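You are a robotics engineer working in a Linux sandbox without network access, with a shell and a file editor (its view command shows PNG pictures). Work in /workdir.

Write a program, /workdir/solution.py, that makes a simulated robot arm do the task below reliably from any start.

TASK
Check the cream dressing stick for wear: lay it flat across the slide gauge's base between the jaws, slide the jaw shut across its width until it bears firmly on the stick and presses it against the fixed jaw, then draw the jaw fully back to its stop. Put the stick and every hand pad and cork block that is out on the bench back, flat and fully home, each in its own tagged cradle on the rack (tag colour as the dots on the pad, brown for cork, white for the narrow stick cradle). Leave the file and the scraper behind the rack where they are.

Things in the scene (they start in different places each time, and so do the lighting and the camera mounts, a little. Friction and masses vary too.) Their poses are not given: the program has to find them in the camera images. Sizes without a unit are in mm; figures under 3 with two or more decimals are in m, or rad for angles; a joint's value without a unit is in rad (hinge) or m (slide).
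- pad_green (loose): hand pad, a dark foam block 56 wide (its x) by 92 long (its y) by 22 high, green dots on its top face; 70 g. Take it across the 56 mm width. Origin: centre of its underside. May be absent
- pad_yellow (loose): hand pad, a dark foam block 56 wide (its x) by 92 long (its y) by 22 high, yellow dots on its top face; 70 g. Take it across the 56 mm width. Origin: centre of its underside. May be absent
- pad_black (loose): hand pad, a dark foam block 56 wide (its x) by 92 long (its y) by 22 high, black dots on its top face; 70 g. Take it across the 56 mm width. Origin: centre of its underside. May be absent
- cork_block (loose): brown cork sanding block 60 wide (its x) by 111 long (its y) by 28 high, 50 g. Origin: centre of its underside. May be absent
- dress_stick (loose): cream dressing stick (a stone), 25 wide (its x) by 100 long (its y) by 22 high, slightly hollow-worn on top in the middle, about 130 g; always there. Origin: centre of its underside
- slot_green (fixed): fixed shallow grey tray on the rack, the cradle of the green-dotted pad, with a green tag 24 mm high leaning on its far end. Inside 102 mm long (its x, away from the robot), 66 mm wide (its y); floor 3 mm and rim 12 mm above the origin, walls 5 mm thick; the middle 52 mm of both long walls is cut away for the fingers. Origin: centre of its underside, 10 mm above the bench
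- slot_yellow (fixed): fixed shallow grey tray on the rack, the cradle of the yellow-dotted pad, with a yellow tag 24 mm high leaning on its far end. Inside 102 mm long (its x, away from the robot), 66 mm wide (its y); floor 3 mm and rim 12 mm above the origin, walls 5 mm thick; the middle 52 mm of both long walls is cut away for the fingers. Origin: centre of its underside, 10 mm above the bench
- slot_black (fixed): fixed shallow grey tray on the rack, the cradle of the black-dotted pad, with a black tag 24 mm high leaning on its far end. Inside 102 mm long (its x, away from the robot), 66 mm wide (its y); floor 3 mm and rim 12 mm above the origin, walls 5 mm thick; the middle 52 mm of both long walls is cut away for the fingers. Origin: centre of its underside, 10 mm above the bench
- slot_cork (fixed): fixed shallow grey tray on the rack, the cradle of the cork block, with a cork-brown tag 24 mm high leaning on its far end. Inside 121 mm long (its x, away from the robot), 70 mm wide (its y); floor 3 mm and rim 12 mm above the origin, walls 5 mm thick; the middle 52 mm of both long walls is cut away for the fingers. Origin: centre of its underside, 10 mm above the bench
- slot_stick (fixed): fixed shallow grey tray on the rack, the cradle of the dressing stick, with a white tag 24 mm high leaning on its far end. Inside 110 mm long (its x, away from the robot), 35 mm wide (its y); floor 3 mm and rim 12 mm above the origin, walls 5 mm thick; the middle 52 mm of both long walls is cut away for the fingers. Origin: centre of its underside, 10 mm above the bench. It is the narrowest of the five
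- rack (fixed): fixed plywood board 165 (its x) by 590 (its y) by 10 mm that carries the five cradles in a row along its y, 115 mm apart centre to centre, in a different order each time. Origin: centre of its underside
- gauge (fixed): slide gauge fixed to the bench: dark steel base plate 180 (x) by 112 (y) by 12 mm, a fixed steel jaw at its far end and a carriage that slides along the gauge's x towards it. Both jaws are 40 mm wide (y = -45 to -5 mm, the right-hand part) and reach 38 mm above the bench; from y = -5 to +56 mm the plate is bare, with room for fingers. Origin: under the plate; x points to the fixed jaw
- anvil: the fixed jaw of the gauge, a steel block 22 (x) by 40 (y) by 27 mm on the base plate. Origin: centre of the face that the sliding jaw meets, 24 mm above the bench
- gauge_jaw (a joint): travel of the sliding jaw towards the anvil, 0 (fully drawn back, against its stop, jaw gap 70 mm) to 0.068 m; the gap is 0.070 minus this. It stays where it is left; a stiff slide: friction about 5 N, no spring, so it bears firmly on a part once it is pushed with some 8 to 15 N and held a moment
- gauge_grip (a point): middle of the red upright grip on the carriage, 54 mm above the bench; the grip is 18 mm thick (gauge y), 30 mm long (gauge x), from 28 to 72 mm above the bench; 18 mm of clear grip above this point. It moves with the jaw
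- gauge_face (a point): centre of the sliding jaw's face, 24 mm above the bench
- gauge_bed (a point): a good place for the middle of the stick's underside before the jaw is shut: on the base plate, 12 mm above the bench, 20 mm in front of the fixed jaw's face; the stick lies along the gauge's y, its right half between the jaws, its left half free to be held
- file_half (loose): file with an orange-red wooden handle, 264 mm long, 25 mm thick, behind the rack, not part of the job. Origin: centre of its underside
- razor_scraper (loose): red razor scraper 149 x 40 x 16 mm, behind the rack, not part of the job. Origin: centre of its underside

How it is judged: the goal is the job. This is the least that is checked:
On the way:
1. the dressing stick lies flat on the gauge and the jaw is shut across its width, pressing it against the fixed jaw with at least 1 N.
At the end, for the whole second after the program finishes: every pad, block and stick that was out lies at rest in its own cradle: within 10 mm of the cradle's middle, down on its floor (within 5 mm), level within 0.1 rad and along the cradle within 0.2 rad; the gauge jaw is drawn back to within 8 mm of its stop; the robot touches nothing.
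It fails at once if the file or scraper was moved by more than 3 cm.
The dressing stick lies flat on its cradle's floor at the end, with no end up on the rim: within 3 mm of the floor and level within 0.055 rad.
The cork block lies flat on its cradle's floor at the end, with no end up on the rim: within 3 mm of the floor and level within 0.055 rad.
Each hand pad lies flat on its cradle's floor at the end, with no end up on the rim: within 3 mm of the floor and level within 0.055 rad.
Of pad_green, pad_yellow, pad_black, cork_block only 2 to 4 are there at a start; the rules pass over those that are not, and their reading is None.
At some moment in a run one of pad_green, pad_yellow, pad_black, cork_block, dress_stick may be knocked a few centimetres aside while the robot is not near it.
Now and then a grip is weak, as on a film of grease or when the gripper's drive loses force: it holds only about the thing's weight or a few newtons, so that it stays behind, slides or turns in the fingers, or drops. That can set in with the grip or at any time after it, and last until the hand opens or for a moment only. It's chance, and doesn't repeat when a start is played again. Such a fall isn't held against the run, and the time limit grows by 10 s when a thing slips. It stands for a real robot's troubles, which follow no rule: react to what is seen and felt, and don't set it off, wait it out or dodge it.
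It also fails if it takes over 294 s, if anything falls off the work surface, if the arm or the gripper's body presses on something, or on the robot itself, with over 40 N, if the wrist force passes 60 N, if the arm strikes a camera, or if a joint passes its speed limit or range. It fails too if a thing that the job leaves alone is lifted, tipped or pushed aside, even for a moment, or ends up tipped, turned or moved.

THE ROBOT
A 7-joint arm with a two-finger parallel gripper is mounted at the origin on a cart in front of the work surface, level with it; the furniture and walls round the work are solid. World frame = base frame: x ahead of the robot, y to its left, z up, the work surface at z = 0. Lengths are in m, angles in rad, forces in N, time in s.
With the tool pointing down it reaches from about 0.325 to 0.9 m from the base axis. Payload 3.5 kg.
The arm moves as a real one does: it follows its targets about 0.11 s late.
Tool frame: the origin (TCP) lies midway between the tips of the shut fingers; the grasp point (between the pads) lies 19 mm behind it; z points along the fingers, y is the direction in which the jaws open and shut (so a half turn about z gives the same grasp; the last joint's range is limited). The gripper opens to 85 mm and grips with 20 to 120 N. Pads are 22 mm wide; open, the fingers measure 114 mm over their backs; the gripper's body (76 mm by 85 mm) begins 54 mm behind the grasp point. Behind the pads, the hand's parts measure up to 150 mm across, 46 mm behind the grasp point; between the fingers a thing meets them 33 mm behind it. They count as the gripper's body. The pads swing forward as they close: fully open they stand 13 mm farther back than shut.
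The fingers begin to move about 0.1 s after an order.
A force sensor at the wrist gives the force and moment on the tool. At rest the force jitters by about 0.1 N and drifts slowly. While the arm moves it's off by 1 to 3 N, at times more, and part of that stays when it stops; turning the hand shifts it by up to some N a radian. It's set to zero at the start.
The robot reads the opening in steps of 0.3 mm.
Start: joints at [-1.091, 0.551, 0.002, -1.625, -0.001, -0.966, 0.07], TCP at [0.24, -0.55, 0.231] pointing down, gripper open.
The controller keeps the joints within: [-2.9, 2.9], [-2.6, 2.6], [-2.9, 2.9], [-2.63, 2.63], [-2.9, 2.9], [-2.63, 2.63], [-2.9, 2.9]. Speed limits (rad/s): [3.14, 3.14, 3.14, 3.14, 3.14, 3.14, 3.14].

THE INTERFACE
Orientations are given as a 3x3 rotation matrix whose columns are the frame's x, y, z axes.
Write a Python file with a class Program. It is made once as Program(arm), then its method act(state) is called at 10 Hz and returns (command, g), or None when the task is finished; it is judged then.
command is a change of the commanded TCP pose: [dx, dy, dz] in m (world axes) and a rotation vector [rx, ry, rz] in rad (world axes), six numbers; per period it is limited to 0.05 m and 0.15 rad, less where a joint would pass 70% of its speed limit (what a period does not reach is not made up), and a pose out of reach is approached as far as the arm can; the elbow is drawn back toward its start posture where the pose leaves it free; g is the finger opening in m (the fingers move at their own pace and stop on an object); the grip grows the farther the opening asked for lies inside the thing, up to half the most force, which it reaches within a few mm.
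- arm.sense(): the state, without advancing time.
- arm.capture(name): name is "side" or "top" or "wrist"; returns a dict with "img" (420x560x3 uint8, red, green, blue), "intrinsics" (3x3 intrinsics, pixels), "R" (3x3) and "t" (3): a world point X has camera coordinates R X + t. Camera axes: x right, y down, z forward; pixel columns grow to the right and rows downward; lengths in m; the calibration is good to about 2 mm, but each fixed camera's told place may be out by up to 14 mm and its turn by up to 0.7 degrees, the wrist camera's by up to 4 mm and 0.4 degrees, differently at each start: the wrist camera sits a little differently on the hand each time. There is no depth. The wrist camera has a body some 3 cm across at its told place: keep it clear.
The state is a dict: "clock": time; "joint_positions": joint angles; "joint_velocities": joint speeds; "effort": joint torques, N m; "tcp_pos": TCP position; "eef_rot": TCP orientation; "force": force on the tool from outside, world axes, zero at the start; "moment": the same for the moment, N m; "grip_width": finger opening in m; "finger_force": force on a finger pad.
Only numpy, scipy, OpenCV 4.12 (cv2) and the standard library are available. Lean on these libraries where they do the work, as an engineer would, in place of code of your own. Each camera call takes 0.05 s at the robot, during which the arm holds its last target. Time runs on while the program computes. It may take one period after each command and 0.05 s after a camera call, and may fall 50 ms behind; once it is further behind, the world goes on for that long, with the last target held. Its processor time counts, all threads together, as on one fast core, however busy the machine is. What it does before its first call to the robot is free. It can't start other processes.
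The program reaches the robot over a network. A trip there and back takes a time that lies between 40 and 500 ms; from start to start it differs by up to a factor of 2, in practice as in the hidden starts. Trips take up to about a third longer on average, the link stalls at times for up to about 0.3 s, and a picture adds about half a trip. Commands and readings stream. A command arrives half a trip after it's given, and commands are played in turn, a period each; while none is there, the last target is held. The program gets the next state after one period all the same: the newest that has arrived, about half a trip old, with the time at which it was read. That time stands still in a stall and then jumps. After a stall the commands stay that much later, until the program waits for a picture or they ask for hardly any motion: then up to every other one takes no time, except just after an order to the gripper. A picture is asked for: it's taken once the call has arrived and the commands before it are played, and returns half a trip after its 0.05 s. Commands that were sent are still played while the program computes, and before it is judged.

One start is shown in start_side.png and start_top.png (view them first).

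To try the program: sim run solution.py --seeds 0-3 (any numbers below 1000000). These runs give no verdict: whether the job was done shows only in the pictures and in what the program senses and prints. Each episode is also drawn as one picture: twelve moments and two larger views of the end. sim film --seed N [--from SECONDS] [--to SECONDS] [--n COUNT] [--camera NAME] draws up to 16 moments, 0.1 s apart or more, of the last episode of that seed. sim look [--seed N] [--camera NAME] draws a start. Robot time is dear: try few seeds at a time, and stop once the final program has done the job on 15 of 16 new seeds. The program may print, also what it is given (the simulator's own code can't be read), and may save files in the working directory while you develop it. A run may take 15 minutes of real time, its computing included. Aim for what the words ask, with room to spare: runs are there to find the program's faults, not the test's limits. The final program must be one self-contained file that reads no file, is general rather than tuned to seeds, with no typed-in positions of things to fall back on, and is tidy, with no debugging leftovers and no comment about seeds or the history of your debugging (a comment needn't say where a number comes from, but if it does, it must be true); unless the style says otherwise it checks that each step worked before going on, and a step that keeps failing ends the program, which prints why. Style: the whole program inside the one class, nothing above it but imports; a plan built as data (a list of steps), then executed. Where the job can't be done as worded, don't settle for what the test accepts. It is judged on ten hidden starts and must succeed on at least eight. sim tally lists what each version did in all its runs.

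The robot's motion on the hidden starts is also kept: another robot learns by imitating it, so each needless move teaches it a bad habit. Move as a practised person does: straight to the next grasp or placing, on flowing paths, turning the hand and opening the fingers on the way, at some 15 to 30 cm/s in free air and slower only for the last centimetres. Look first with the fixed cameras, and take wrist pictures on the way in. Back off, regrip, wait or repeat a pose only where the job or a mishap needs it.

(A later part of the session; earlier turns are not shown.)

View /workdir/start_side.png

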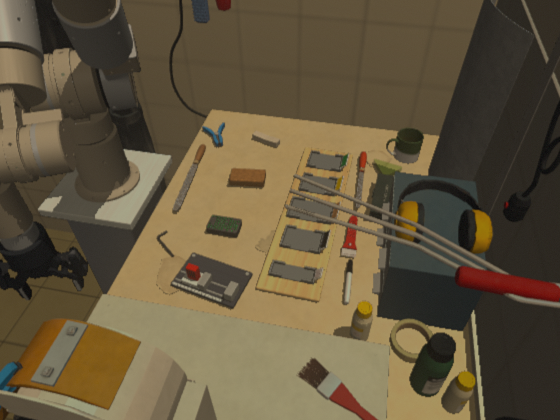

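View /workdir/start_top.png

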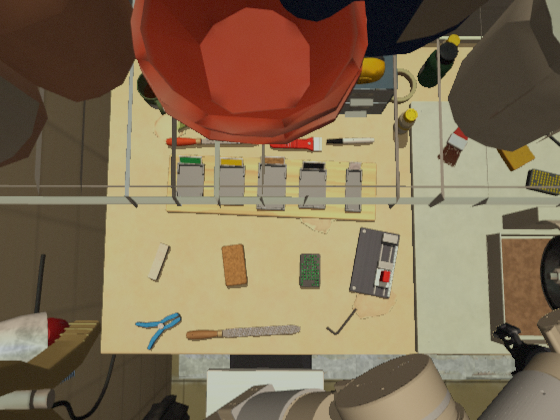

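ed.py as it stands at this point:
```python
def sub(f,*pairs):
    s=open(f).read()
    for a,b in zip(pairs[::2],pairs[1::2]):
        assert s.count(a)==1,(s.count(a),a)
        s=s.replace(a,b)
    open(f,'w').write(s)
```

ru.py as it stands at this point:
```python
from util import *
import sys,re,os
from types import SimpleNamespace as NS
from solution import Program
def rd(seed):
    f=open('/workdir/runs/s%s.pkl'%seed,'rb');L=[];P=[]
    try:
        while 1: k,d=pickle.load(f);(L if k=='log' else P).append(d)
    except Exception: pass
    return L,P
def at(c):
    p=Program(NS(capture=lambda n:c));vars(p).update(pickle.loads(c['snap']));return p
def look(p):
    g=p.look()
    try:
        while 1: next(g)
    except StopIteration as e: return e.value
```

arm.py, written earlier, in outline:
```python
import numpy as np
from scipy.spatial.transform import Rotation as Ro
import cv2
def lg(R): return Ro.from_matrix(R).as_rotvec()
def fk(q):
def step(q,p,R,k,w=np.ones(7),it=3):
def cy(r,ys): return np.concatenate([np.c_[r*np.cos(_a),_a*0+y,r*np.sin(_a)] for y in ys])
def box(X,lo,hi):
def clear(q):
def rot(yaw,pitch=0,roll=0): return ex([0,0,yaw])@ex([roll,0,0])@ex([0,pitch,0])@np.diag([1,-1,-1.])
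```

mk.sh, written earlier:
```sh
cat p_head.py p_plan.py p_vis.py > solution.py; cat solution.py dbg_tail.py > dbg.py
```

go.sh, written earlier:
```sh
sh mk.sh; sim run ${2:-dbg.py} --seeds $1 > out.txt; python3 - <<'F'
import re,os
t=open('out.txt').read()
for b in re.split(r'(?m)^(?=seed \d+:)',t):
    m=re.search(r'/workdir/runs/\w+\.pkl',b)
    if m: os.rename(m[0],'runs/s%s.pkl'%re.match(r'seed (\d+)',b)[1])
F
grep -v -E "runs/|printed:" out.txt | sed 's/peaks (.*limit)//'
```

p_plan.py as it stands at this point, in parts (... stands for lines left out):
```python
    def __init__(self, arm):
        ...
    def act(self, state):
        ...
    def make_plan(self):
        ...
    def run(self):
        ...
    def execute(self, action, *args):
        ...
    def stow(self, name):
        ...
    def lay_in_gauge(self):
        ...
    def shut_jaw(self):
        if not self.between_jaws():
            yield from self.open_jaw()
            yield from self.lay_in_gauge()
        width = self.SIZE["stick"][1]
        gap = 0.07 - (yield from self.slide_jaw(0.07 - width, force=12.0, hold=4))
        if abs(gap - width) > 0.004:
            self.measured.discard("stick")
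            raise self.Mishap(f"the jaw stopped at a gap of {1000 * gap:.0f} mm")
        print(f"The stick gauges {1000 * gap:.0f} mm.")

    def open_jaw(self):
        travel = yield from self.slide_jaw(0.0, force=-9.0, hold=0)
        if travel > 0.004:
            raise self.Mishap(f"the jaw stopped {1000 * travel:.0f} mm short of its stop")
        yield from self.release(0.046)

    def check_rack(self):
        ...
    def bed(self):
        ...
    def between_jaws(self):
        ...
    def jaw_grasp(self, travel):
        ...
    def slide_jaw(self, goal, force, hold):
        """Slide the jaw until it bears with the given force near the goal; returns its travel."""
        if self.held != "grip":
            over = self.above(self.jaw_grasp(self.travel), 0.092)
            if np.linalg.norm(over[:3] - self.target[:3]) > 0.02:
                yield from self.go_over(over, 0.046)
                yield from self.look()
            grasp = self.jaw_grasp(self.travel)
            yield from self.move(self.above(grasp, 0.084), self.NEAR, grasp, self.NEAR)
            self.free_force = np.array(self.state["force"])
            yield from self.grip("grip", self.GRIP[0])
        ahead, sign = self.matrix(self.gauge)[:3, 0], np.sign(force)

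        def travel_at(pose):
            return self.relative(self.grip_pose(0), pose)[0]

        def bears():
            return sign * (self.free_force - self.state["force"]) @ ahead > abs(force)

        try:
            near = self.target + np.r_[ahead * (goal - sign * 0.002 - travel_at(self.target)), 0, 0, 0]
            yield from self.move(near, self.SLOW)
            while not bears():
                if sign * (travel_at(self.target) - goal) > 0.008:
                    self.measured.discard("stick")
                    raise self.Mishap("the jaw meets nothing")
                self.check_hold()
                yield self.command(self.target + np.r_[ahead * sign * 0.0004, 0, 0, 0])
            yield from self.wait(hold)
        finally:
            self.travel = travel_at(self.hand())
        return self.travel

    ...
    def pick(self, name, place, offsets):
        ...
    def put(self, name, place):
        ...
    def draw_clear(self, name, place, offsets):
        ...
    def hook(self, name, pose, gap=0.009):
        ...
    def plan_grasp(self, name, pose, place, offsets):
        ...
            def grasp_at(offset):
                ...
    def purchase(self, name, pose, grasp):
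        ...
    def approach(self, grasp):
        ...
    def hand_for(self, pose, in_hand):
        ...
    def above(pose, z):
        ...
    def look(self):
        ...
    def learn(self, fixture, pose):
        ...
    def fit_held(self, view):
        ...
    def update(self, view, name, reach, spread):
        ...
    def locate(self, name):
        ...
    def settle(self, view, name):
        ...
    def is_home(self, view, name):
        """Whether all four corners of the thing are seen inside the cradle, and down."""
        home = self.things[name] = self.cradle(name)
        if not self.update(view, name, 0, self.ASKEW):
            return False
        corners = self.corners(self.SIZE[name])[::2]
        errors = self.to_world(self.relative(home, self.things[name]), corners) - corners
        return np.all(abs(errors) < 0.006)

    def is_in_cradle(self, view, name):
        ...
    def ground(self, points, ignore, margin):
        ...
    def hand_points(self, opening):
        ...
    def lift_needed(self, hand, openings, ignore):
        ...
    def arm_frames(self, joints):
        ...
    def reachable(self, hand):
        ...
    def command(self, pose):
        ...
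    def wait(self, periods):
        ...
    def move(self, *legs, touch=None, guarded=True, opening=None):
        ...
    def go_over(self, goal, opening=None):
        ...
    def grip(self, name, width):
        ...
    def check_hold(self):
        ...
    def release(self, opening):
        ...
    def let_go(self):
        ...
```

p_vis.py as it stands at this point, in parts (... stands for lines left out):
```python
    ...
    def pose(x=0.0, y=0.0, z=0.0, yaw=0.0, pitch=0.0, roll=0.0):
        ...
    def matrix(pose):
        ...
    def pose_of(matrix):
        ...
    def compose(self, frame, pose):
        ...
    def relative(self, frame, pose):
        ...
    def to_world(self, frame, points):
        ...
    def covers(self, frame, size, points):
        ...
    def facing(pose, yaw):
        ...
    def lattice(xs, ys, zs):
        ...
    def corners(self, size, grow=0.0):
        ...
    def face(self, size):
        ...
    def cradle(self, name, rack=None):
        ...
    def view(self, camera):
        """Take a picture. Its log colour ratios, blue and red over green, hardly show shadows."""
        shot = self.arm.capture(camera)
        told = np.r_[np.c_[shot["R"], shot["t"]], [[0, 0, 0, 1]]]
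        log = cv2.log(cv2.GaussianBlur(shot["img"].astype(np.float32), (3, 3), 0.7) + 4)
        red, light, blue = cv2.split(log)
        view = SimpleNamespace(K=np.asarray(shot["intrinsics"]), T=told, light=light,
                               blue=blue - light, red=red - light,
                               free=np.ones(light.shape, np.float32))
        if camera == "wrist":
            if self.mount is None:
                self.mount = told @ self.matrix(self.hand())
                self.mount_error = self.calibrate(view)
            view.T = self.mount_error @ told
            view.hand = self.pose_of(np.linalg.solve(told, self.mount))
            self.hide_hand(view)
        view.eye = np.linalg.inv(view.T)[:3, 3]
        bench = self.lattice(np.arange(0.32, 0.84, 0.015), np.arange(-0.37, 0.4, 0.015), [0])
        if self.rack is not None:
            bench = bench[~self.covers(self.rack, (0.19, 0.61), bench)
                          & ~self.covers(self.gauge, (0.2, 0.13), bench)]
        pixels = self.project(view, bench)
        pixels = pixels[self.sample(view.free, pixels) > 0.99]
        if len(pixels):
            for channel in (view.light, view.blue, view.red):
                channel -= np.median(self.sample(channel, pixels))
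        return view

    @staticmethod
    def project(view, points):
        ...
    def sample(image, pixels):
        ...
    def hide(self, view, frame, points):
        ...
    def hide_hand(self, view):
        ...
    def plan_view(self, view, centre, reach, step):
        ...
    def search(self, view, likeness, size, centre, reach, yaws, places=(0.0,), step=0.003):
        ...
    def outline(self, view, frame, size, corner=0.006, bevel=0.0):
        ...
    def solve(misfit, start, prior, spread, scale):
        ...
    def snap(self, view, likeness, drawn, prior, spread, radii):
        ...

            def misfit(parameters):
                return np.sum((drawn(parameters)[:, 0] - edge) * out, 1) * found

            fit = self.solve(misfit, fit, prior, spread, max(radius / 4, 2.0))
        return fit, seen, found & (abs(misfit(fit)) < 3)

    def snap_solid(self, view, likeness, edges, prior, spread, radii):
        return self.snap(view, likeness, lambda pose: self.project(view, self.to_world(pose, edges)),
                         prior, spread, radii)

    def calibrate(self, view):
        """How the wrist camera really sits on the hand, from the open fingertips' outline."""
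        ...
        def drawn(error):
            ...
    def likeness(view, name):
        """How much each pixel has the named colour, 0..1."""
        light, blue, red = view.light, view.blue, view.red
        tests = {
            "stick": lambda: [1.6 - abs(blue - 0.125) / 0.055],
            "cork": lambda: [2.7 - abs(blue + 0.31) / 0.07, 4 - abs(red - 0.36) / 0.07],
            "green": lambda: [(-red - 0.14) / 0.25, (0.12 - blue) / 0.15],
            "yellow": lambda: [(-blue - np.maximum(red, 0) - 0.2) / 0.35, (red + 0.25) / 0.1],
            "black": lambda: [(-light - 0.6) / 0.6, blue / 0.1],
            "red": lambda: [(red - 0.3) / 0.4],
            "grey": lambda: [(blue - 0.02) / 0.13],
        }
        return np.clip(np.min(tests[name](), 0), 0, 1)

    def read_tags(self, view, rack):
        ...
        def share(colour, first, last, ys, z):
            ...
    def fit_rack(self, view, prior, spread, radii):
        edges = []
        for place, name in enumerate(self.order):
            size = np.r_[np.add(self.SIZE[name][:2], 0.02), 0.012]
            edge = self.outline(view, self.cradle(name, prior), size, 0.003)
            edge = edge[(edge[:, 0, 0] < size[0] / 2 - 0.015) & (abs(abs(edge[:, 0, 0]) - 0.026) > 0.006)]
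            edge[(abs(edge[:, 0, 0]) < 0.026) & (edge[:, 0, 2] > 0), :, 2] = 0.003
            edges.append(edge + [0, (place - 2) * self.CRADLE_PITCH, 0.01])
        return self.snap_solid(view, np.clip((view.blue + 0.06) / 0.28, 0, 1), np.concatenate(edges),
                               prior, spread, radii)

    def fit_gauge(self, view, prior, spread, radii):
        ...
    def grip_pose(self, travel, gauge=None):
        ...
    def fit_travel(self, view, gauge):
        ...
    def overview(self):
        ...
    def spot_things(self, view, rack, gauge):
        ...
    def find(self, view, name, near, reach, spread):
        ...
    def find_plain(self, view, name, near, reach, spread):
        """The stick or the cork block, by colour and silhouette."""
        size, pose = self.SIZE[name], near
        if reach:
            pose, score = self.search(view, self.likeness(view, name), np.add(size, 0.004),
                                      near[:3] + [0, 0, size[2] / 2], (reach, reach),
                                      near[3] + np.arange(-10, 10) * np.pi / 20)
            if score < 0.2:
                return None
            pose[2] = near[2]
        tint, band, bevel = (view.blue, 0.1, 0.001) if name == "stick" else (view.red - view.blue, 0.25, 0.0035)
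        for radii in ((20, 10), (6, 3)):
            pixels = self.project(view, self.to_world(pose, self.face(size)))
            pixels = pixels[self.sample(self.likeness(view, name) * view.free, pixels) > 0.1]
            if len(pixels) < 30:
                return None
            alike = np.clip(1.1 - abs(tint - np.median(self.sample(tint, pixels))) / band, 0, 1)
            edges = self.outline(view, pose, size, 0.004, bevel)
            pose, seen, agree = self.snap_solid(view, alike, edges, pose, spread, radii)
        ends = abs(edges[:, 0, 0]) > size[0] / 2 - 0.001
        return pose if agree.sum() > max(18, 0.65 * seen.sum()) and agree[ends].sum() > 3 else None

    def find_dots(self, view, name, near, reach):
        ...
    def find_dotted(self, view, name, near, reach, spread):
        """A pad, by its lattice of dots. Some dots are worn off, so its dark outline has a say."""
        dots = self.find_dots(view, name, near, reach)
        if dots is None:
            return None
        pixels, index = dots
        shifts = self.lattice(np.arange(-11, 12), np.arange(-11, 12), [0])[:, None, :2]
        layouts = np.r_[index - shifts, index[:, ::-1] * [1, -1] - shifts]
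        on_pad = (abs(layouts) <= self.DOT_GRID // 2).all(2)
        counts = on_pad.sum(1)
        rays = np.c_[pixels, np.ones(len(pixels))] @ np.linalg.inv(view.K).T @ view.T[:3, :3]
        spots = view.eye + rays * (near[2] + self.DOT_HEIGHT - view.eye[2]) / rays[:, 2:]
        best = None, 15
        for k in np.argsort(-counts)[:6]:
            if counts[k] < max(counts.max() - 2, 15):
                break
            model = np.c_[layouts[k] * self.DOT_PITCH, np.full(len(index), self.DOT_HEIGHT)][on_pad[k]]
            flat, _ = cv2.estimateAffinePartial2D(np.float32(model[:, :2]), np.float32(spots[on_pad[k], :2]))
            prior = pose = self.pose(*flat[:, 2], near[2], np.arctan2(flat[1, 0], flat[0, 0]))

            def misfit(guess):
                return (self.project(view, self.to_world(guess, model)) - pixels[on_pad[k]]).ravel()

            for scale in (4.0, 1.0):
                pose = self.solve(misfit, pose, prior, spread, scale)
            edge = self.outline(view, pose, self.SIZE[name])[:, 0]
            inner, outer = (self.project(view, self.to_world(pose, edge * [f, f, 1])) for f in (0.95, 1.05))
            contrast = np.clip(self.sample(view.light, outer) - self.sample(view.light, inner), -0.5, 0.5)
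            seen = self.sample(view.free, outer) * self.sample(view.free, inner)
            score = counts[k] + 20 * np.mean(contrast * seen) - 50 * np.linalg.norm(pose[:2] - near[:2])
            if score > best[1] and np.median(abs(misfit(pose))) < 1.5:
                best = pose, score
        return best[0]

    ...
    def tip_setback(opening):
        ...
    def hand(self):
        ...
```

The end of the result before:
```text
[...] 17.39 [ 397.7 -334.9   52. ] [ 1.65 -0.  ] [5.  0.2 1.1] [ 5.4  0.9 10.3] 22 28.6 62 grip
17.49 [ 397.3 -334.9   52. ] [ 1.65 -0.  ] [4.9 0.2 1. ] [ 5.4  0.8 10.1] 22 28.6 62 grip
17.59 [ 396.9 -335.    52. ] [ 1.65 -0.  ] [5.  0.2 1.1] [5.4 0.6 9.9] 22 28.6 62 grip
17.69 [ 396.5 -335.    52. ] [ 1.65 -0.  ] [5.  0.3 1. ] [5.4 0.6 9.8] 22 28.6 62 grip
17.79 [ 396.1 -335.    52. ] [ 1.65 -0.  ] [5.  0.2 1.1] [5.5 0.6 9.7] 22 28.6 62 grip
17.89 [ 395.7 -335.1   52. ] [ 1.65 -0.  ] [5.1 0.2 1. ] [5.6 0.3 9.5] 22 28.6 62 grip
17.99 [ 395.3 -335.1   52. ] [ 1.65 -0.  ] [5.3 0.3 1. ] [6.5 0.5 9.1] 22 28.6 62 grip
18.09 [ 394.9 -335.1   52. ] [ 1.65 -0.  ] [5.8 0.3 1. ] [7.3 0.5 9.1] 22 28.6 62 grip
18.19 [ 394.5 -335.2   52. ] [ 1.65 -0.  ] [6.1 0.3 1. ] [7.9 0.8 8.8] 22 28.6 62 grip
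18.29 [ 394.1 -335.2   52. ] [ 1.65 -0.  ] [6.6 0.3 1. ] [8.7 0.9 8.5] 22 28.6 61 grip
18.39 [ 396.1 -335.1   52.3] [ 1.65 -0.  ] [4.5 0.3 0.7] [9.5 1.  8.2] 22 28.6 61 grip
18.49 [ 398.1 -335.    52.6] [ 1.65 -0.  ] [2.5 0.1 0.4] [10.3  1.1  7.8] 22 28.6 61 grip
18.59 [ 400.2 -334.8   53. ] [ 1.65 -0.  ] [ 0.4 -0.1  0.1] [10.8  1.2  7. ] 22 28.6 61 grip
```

```bash
cd /workdir; python3 - <<'E'
from ed import sub
sub('p_plan.py','goal - sign * 0.002 -','goal + sign * 0.003 -','goal) > 0.008:','goal) > 0.014:','sign * 0.0004','sign * 0.0007','force=12.0, hold=4','force=9.5, hold=6','force=-9.0','force=-8.5','self.move(near, self.SLOW)','self.move(near, 1.5 * self.SLOW)')
E
sh go.sh 4-6
```

```text
seed 4: ran (57.48 s, 1.0 s of it while the program computed)
  : {'wrist_N': 23.88, 'joint_speed': 0.41}
    The stick gauges 27 mm.
    22.7 s, stow stick: it is not fully home
    29.2 s, stow stick: it is not fully home
    39.0 s, stow cork: it is not in sight
    42.2 s, stow cork: it is not in sight
    45.4 s, stow cork: it is not in sight
    48.6 s, stow cork: it is not in sight
    51.8 s, stow cork: it is not in sight
    55.0 s, stow cork: it is not in sight
    Giving up: stow cork failed 6 times
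seed 5: ran (53.7 s, 0.37 s of it while the program computed)
  : {'wrist_N': 25.68, 'joint_speed': 0.53}
    The stick gauges 26 mm.
    23.2 s, stow stick: it is not fully home
    Done: the stick is gauged and everything is in its cradle.
seed 6: ran (51.15 s, 0.74 s of it while the program computed)
  : {'wrist_N': 20.95, 'joint_speed': 0.46}
    The stick gauges 27 mm.
    Done: the stick is gauged and everything is in its cradle.
seed 4 drawn, picture: /workdir/pics/film_27_4.png
seed 5 drawn, picture: /workdir/pics/film_27_5.png
seed 6 drawn, picture: /workdir/pics/film_27_6.png
3 run
```

```bash
cd /workdir; cat > pv.py <<'E'
from ru import *
L,P=rd(sys.argv[1]);a,b=map(float,sys.argv[2:4]);ims=[]
for i,c in enumerate(P):
    if i<3 or not a<=c['st']['clock']<=b: continue
    im=c['img'].copy()
    if c['name']=='wrist':
      p=at(c);ih=p.in_hand;r0=p.rack.copy();v=look(p);o='%d %.1f %s drack %s '%(i,c['st']['clock'],p.held,((p.rack-r0)[[0,1,3]]*1e3).round(1))
      if p.held in p.things:o+='slip %s'%(p.relative(ih,p.in_hand)*1e3).round(1)
      for n,x in list(p.things.items()):
        if n!=p.held:
            if np.linalg.norm(x[:2]-p.target[:2])>.13: continue
            if np.linalg.norm((x-p.cradle(n))[:2])<.01: h=p.is_home(v,n);x=p.things[n];o+=' %s home %s %s'%(n,h,(p.relative(p.cradle(n),x)*1e3).round(1))
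            else:
                y=p.find(v,n,x,.06,p.FLAT);o+=' %s %s'%(n,y if y is None else ((y-x)[[0,1,3]]*1e3).round(1));x=y
        if x is not None:
            for u in p.project(v,p.to_world(x,p.outline(v,x,p.SIZE[n])[:,0])): cv2.circle(im,tuple(np.int32(u+.5)),1,(255,0,255),-1)
      print(o)
    cv2.putText(im,'%d %.1f'%(i,c['st']['clock']),(5,20),0,.7,(255,0,0),2);ims.append(im)
save('a',grid(ims[:16],4 if len(ims)>9 else 3))
E
python3 pv.py 4 0 40
```

View /workdir/pics/a.png

```text
3 3.7 None drack [0. 0. 0.]  cork None stick [10.9 -3.3 57.4]
4 7.7 stick drack [11.1 -1.7  0. ] slip [0. 0. 0. 0. 0. 0.]
5 10.6 None drack [0.4 0.2 0. ]  stick [0.2 0.9 1.2]
6 16.6 None drack [-0. -0.  0.]  stick [ 6.5  0.7 -1.8]
7 20.4 stick drack [0. 0. 0.] slip [-2.9 -0.3 -2.5  0.  82.2  0. ]
8 22.7 None drack [-1.4  1.4  0.1]  stick home False [  1.8  -0.7   3.1 -12.2 -75.5  24.3]
9 24.5 None drack [-0. -0. -0.]  stick home True [  1.3  -1.    2.1  -9.7 -65.8  12.5]
10 26.9 stick drack [0. 0. 0.] slip [ 1.5 -0.5  0.   0.   0.   0. ]
11 29.2 None drack [ 0.1 -0.1 -0. ]  stick home False [  0.4   1.    2.6   1.1 -83.5  36. ]
12 31.1 None drack [-0.1  0.  -0.2]  stick home True [ -0.1  -0.1   1.8   2.4 -75.9 -17.5]
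13 33.5 stick drack [0. 0. 0.] slip [ 1.1 -0.4  0.   0.   0.   0. ]
14 35.9 None drack [-0. -0. -0.]  stick home True [  0.5   0.3   1.8   2.  -75.2   4.5]
15 37.7 None drack [0. 0. 0.]  cork None green [   14.4    14.9 -1526.2]
16 39.0 None drack [-0.9 -1.  -1.3]  cork None green [ 1.2  4.8 18.2]
```

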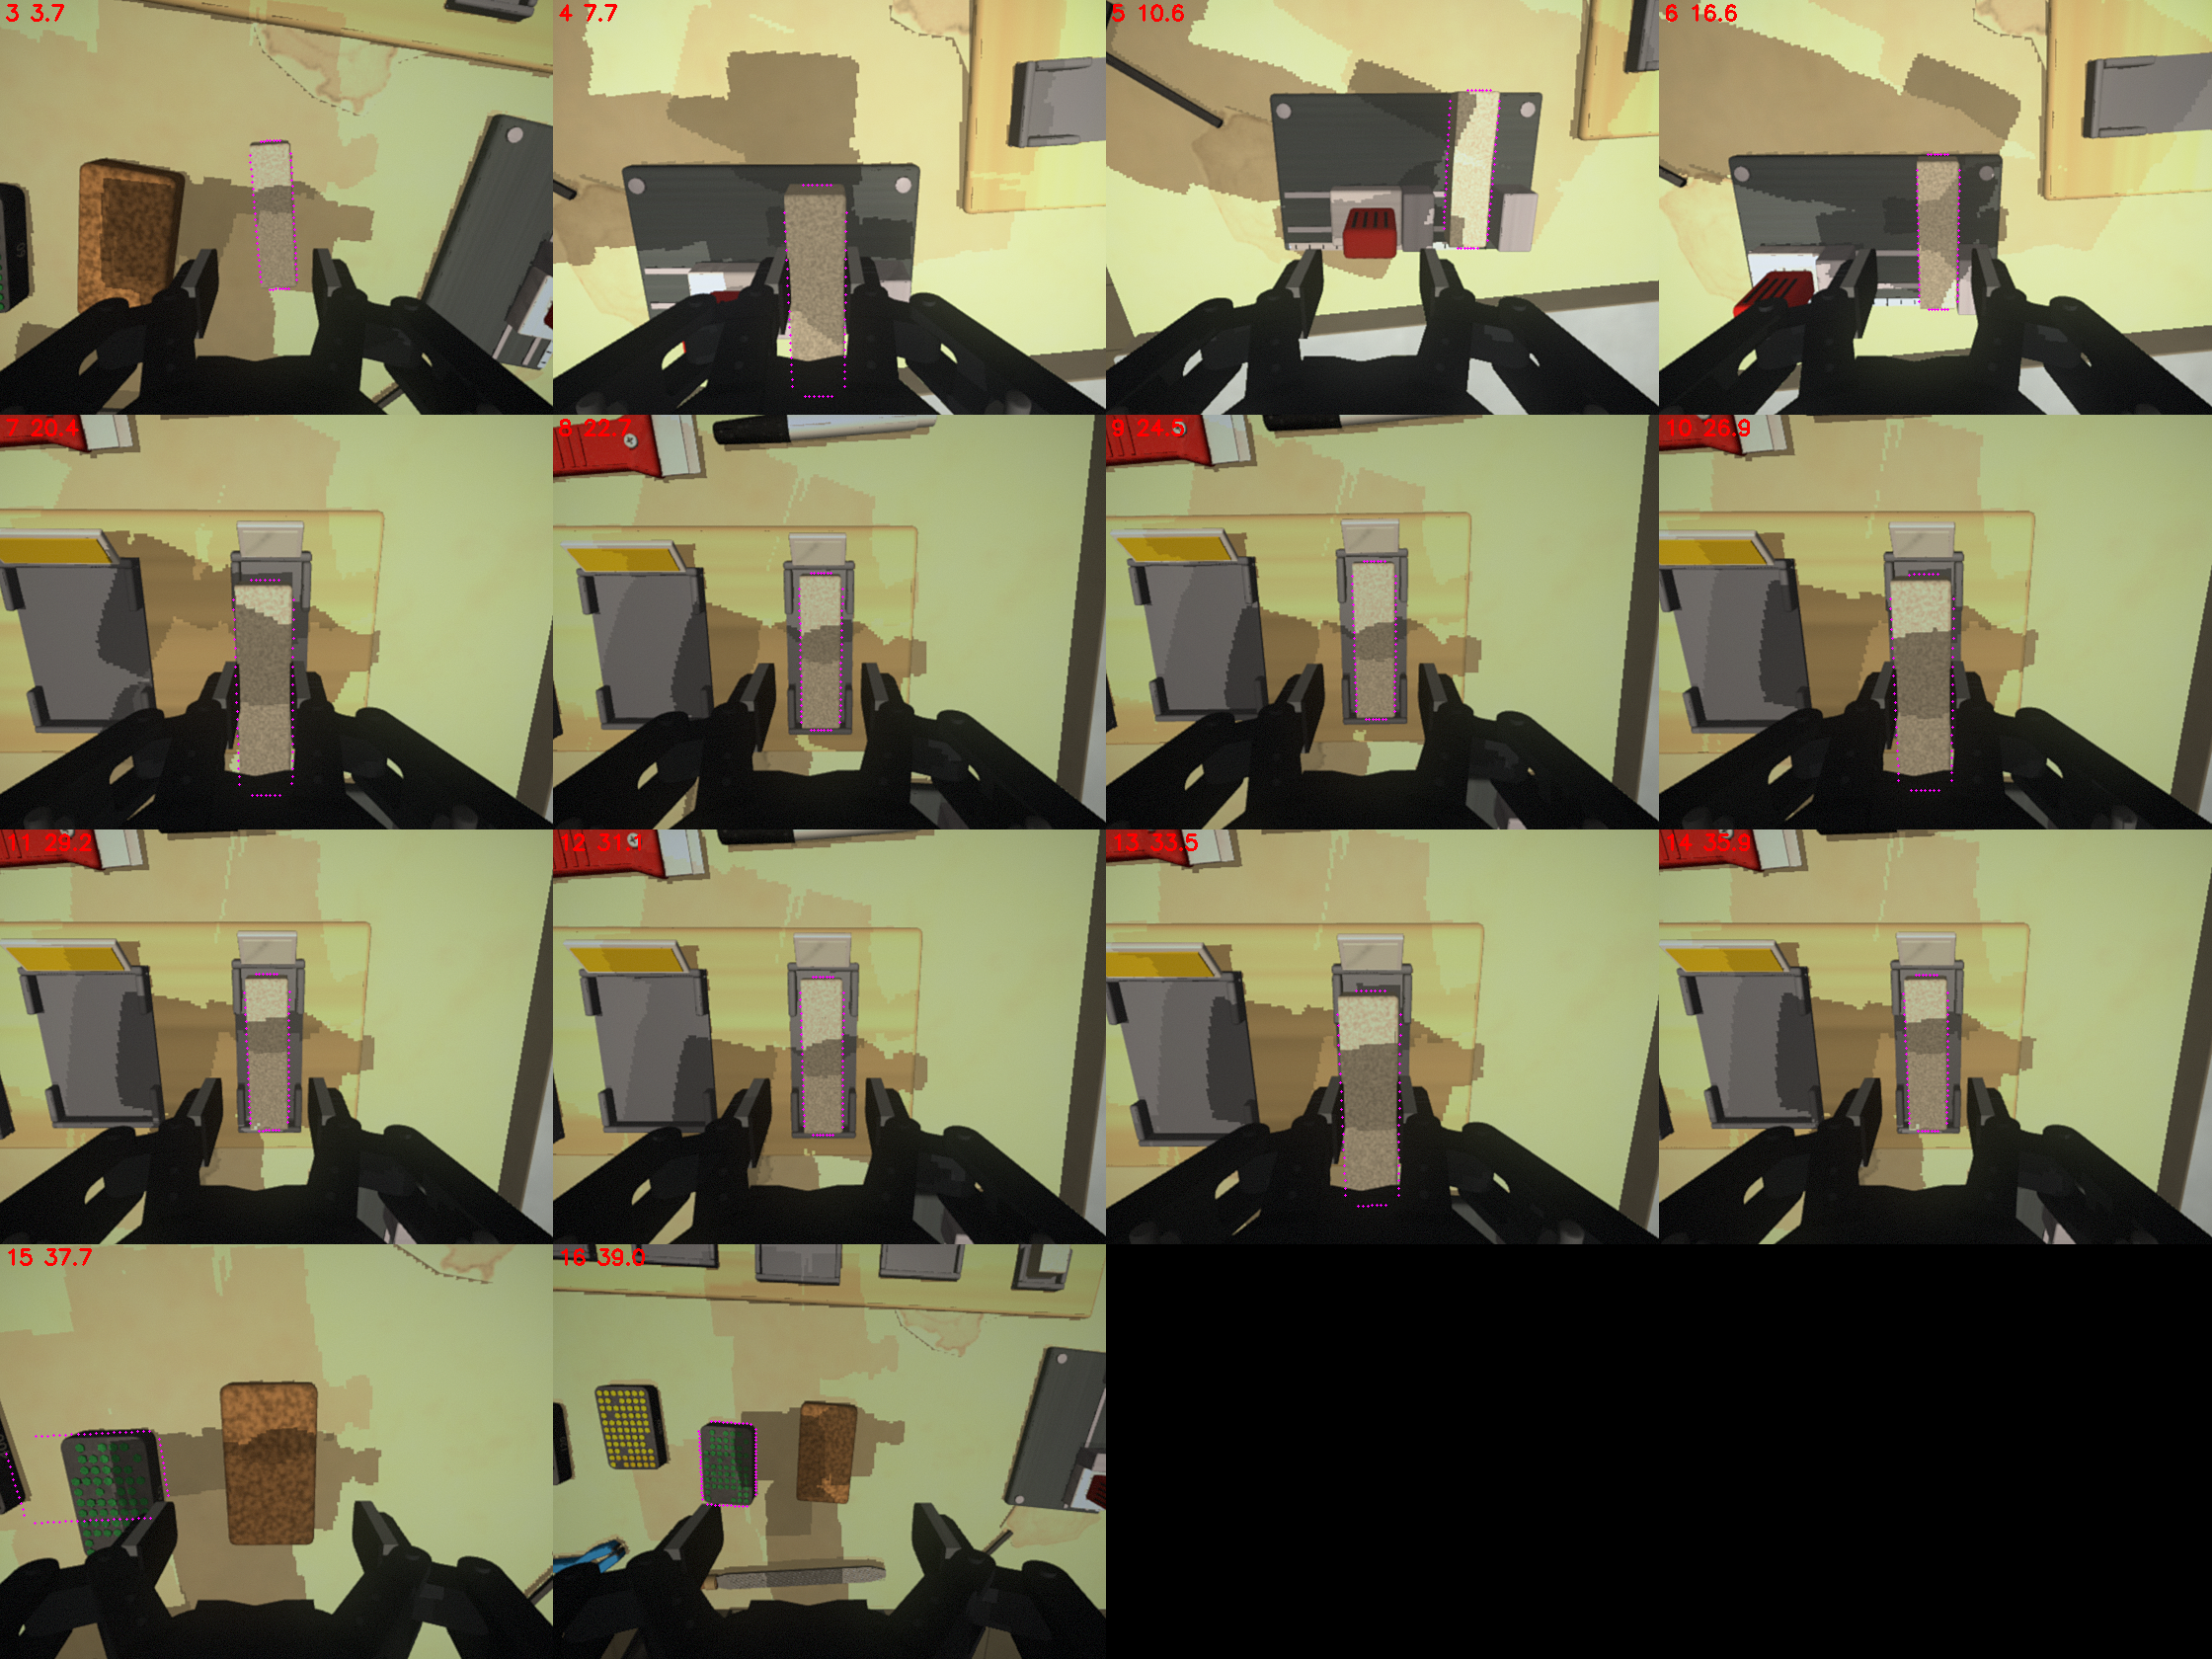

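```bash
cd /workdir; cat > t7.py <<'E'
from ru import *
ims=[]
for s,i in ((4,7),(4,8),(5,7),(5,8),(6,7),(6,8)):
    c=rd(s)[1][i];p=at(c);v=p.view('wrist')
    ims.append(np.vstack([cv2.resize(x[90:370,200:350],None,fx=2.2,fy=2.2) for x in (c['img'],np.uint8(np.clip(v.blue*2+.3,0,1)*255)[...,None].repeat(3,2))]))
    print(p.pose_of(p.mount_error))
save('a',np.hstack(ims))
c=rd(4)[1][15];v=at(c).view('wrist');print(v.blue[160:170,270:280].mean(),v.red[160:170,270:280].mean())
E
python3 t7.py
```

View /workdir/pics/a.png

```text
[-0.0008 -0.001   0.0025 -0.005  -0.0011  0.0004]
[-0.0008 -0.001   0.0025 -0.005  -0.0011  0.0004]
[ 0.0001 -0.0027  0.0008 -0.0038 -0.0005  0.0008]
[ 0.0001 -0.0027  0.0008 -0.0038 -0.0005  0.0008]
[ 0.0003  0.0014 -0.0027 -0.0059 -0.0011 -0.0005]
[ 0.0003  0.0014 -0.0027 -0.0059 -0.0011 -0.0005]
-0.2261137 0.31740534
```

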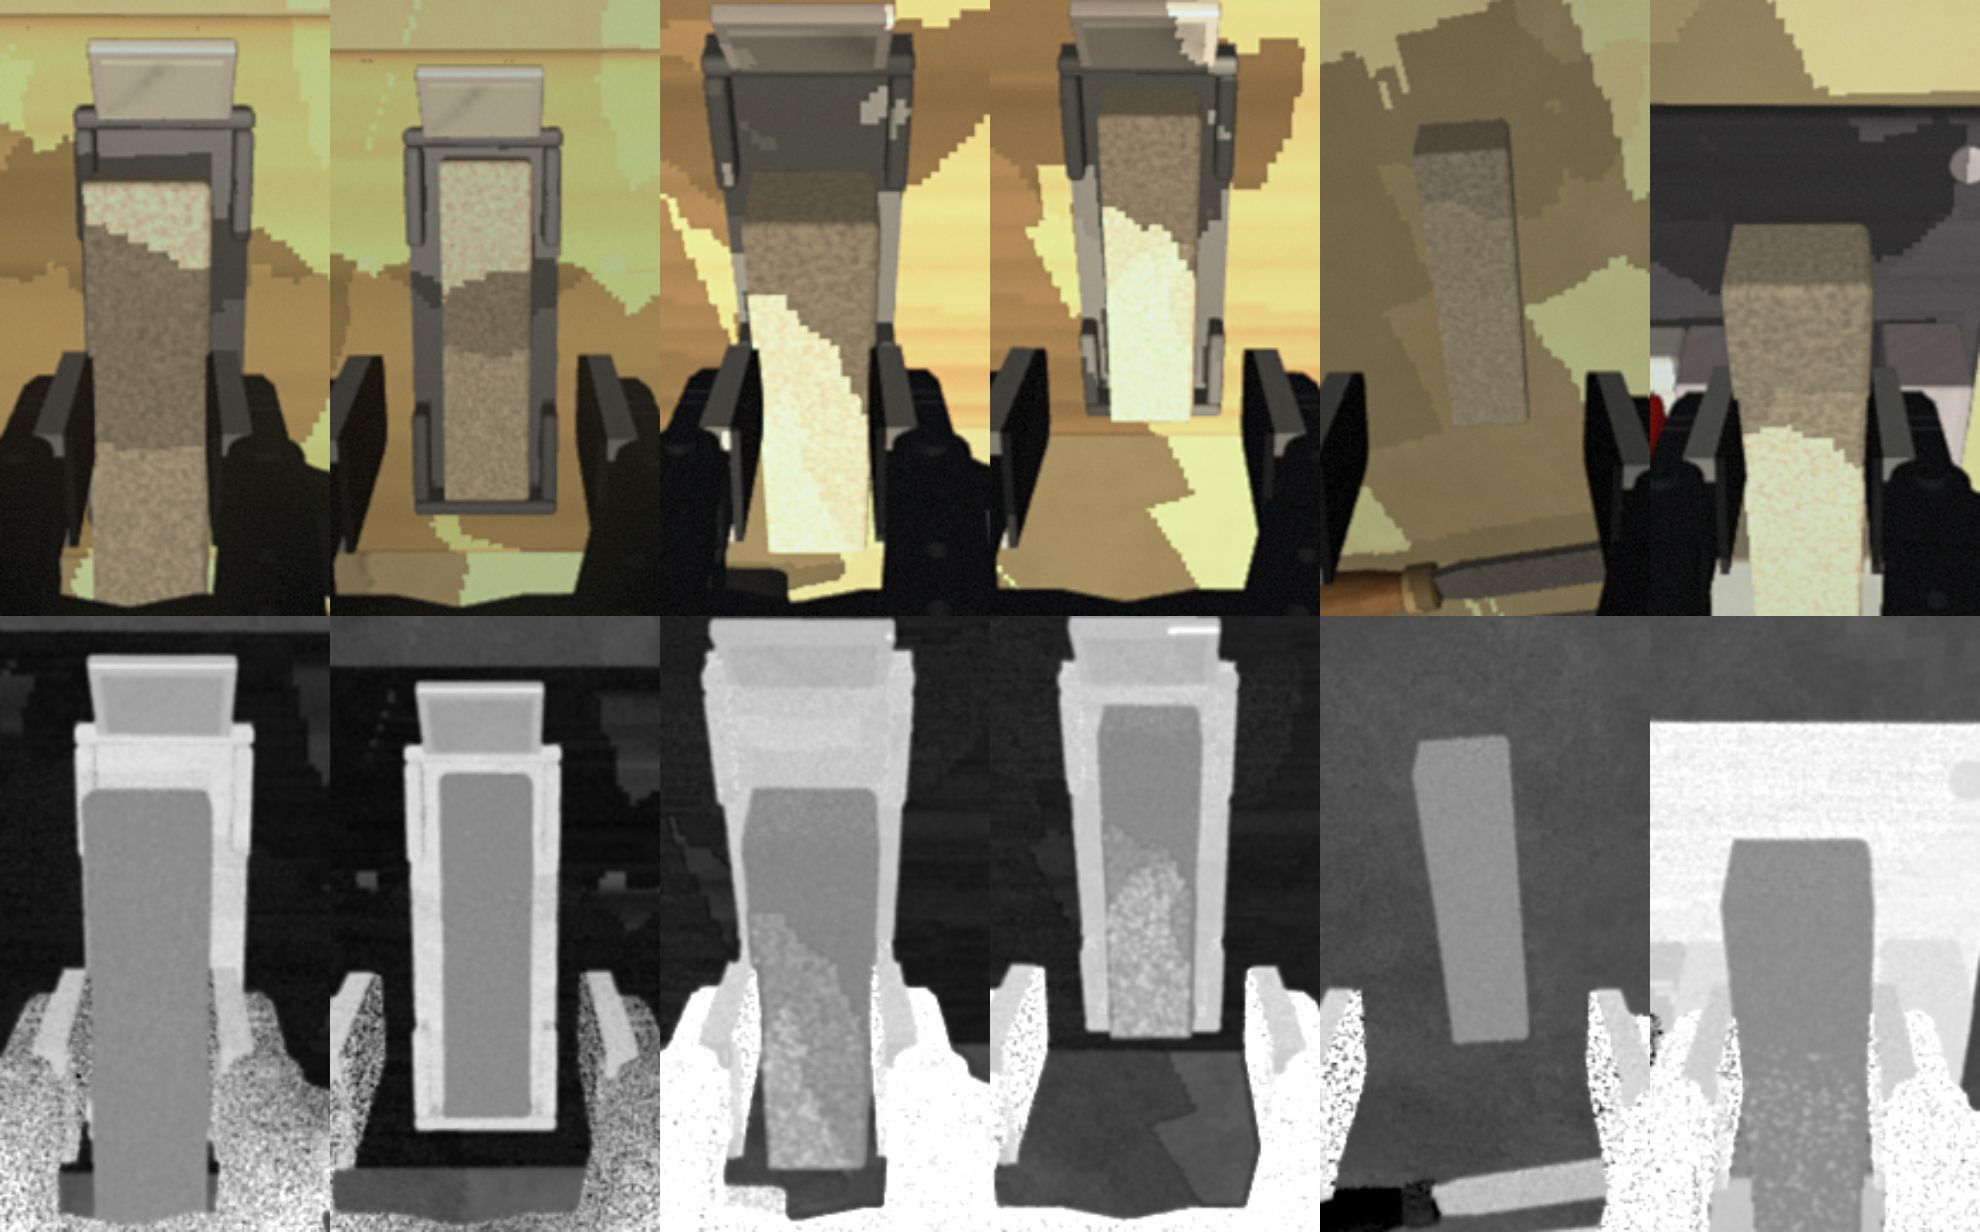

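```bash
cd /workdir; python3 - <<'E'
from ed import sub
sub('p_vis.py','''                channel -= np.median(self.sample(channel, pixels))
''','''                channel -= np.median(self.sample(channel, pixels))
        glare = view.light > np.percentile(view.light[::4, ::4], 99.5) - 0.08
        view.cream = view.blue - glare * np.clip(view.blue - 0.125, 0, 0.07)
''','abs(blue - 0.125) / 0.055','abs(view.cream - 0.125) / 0.055','(view.blue, 0.1, 0.001)','(view.cream, 0.1, 0.001)',
'20 * np.mean(contrast * seen) - 50 * np.linalg.norm(pose[:2] - near[:2])','30 * np.mean((contrast - 0.4) * seen)\n            score -= 50 * np.linalg.norm(pose[:2] - near[:2]) + abs(np.sin(pose[3] - near[3]))','best = None, 15','best = None, 10')
sub('p_plan.py','''        """Whether all four corners of the thing are seen inside the cradle, and down."""''','''        """Whether the thing is seen in its cradle, with no corner both over the rim and raised."""''',
'''        return np.all(abs(errors) < 0.006)''','''        outward = np.max(errors[:, :2] * np.sign(corners[:, :2]), 1)
        return not np.any((outward > 0.007) | ((outward > 0.0035) & (errors[:, 2] > 0.004)))''')
E
sh mk.sh; cat > t7.py <<'E'
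from ru import *
c=rd(4)[1][15];p=at(c);v=p.view('wrist')
for n in ('search','snap_solid'):
    def w(*a,o=getattr(p,n),**k): r=o(*a,**k);print(r[0],[np.sum(x) for x in r[1:]]);return r
    setattr(p,n,w)
print(p.find(v,'cork',p.things['cork'],.06,p.FLAT),p.things)
save('a',np.uint8(np.clip(np.hstack([v.red-v.blue+.2,p.likeness(v,'cork')]),0,1)*255)[...,None].repeat(3,2))
E
python3 t7.py
```

View /workdir/pics/a.png

```text
[ 0.4205 -0.0209  0.     -0.0939  0.      0.    ] [np.float64(0.9063603281974792)]
[ 0.4221 -0.0219  0.     -0.0859  0.      0.    ] [np.int64(76), np.int64(76)]
[ 0.4222 -0.0219  0.     -0.0859  0.      0.    ] [np.int64(76), np.int64(76)]
None {'cork': array([ 0.4235, -0.0209,  0.    , -0.0939,  0.    ,  0.    ]), 'yellow': array([0.4543, 0.1873, 0.    , 0.0061, 0.    , 0.    ]), 'black': array([ 0.4376,  0.2992,  0.    , -0.0939,  0.    ,  0.    ]), 'green': array([ 0.4109,  0.0871,  0.    , -0.0939,  0.    ,  0.    ]), 'stick': array([ 0.6498, -0.229 ,  0.0148, -0.0496, -0.0752,  0.0045])}
```

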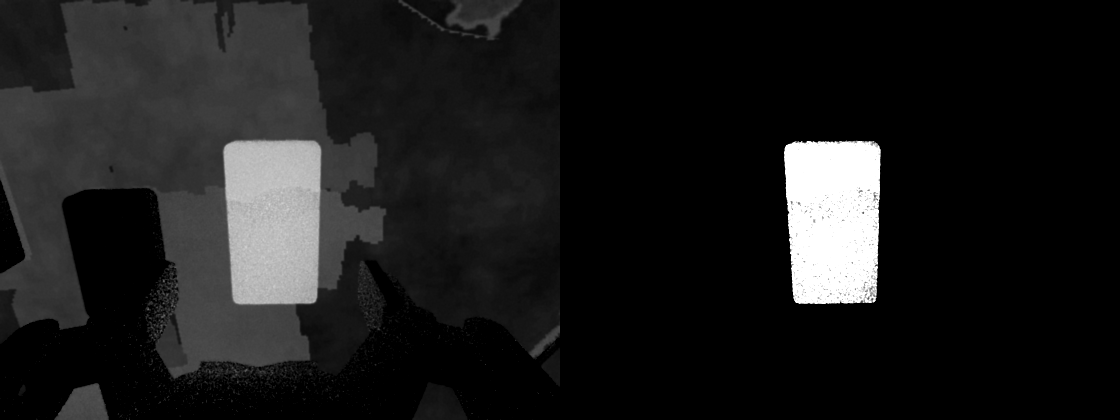

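```bash
cd /workdir; sed -i 's/> size\[0\] \/ 2 - 0.001$/> size[0] \/ 2 - 0.003/' p_vis.py; sh mk.sh; cat > st.py <<'E'
from ru import *
import arm as A
for s in sys.argv[1:]:
    L,P=rd(s);C=np.array([A.clear(l[0]['joint_positions']) for l in L]);T=np.array([l[0]['clock'] for l in L]);F=np.array([l[0]['force'] for l in L]);g=np.array([l[3]=='grip' for l in L])
    X=np.array([l[0]['tcp_pos'] for l in L]);n=np.linalg.norm(F,axis=1)*~np.convolve(g,np.ones(9),'same').astype(bool)
    ff=np.array([l[0]['finger_force'] if l[3] else 60 for l in L])
    print(s,'clear',(C.min(0)*1e3).round(),T[C[:,1].argmin()],'jaw F %.1f %.1f stroke %.1f'%(F[g,0].min(),F[g,0].max(),1e3*np.linalg.norm(np.ptp(X[g,:2],axis=0))) if g.any() else '','maxF %.1f @%.1f'%(n.max(),T[n.argmax()]),'weak',T[ff<30][::3].round(1))
E
python3 st.py 4 5 6; python3 pv.py 6 26 60
```

View /workdir/pics/a.png

```text
4 clear [117.  63. 144. 213.] 38.0917 jaw F -7.9 11.9 stroke 45.2 maxF 26.5 @26.0 weak []
5 clear [ 35. -27. -16.  46.] 23.1667 jaw F -11.7 8.2 stroke 45.2 maxF 25.2 @22.1 weak []
6 clear [95. -8. 64. 86.] 32.9333 jaw F -14.1 4.9 stroke 45.2 maxF 20.3 @42.8 weak []
10 29.0 None drack [0. 0. 0.]  stick [ 3.8  0.6 -1.1]
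11 33.0 stick drack [0.7 0.3 0.9] slip [0. 0. 0. 0. 0. 0.]
12 35.4 None drack [ 0.7 -0.1  0.4]  stick home True [ -0.2  -0.    1.9 -11.3 -28.5  -3.3]
13 37.4 None drack [0. 0. 0.]  yellow [-1.9  0.1  1.6]
14 41.1 None drack [0. 0. 0.]  yellow [ 0.2  2.8 29.5]
15 45.5 yellow drack [ 2.5 -0.3  1.3] slip [ 0.8 -0.   0.   0.   0.   0. ]
16 48.0 None drack [ 0.4  0.1 -0.1]  yellow home True [-0.3 -1.  -0.4  0.2  5.5 -8.5]
17 49.7 None drack [-2.7  0.1 -1.7]  stick home True [ -1.6  -0.   -1.9  -8.6 -11.3   2.5]
```

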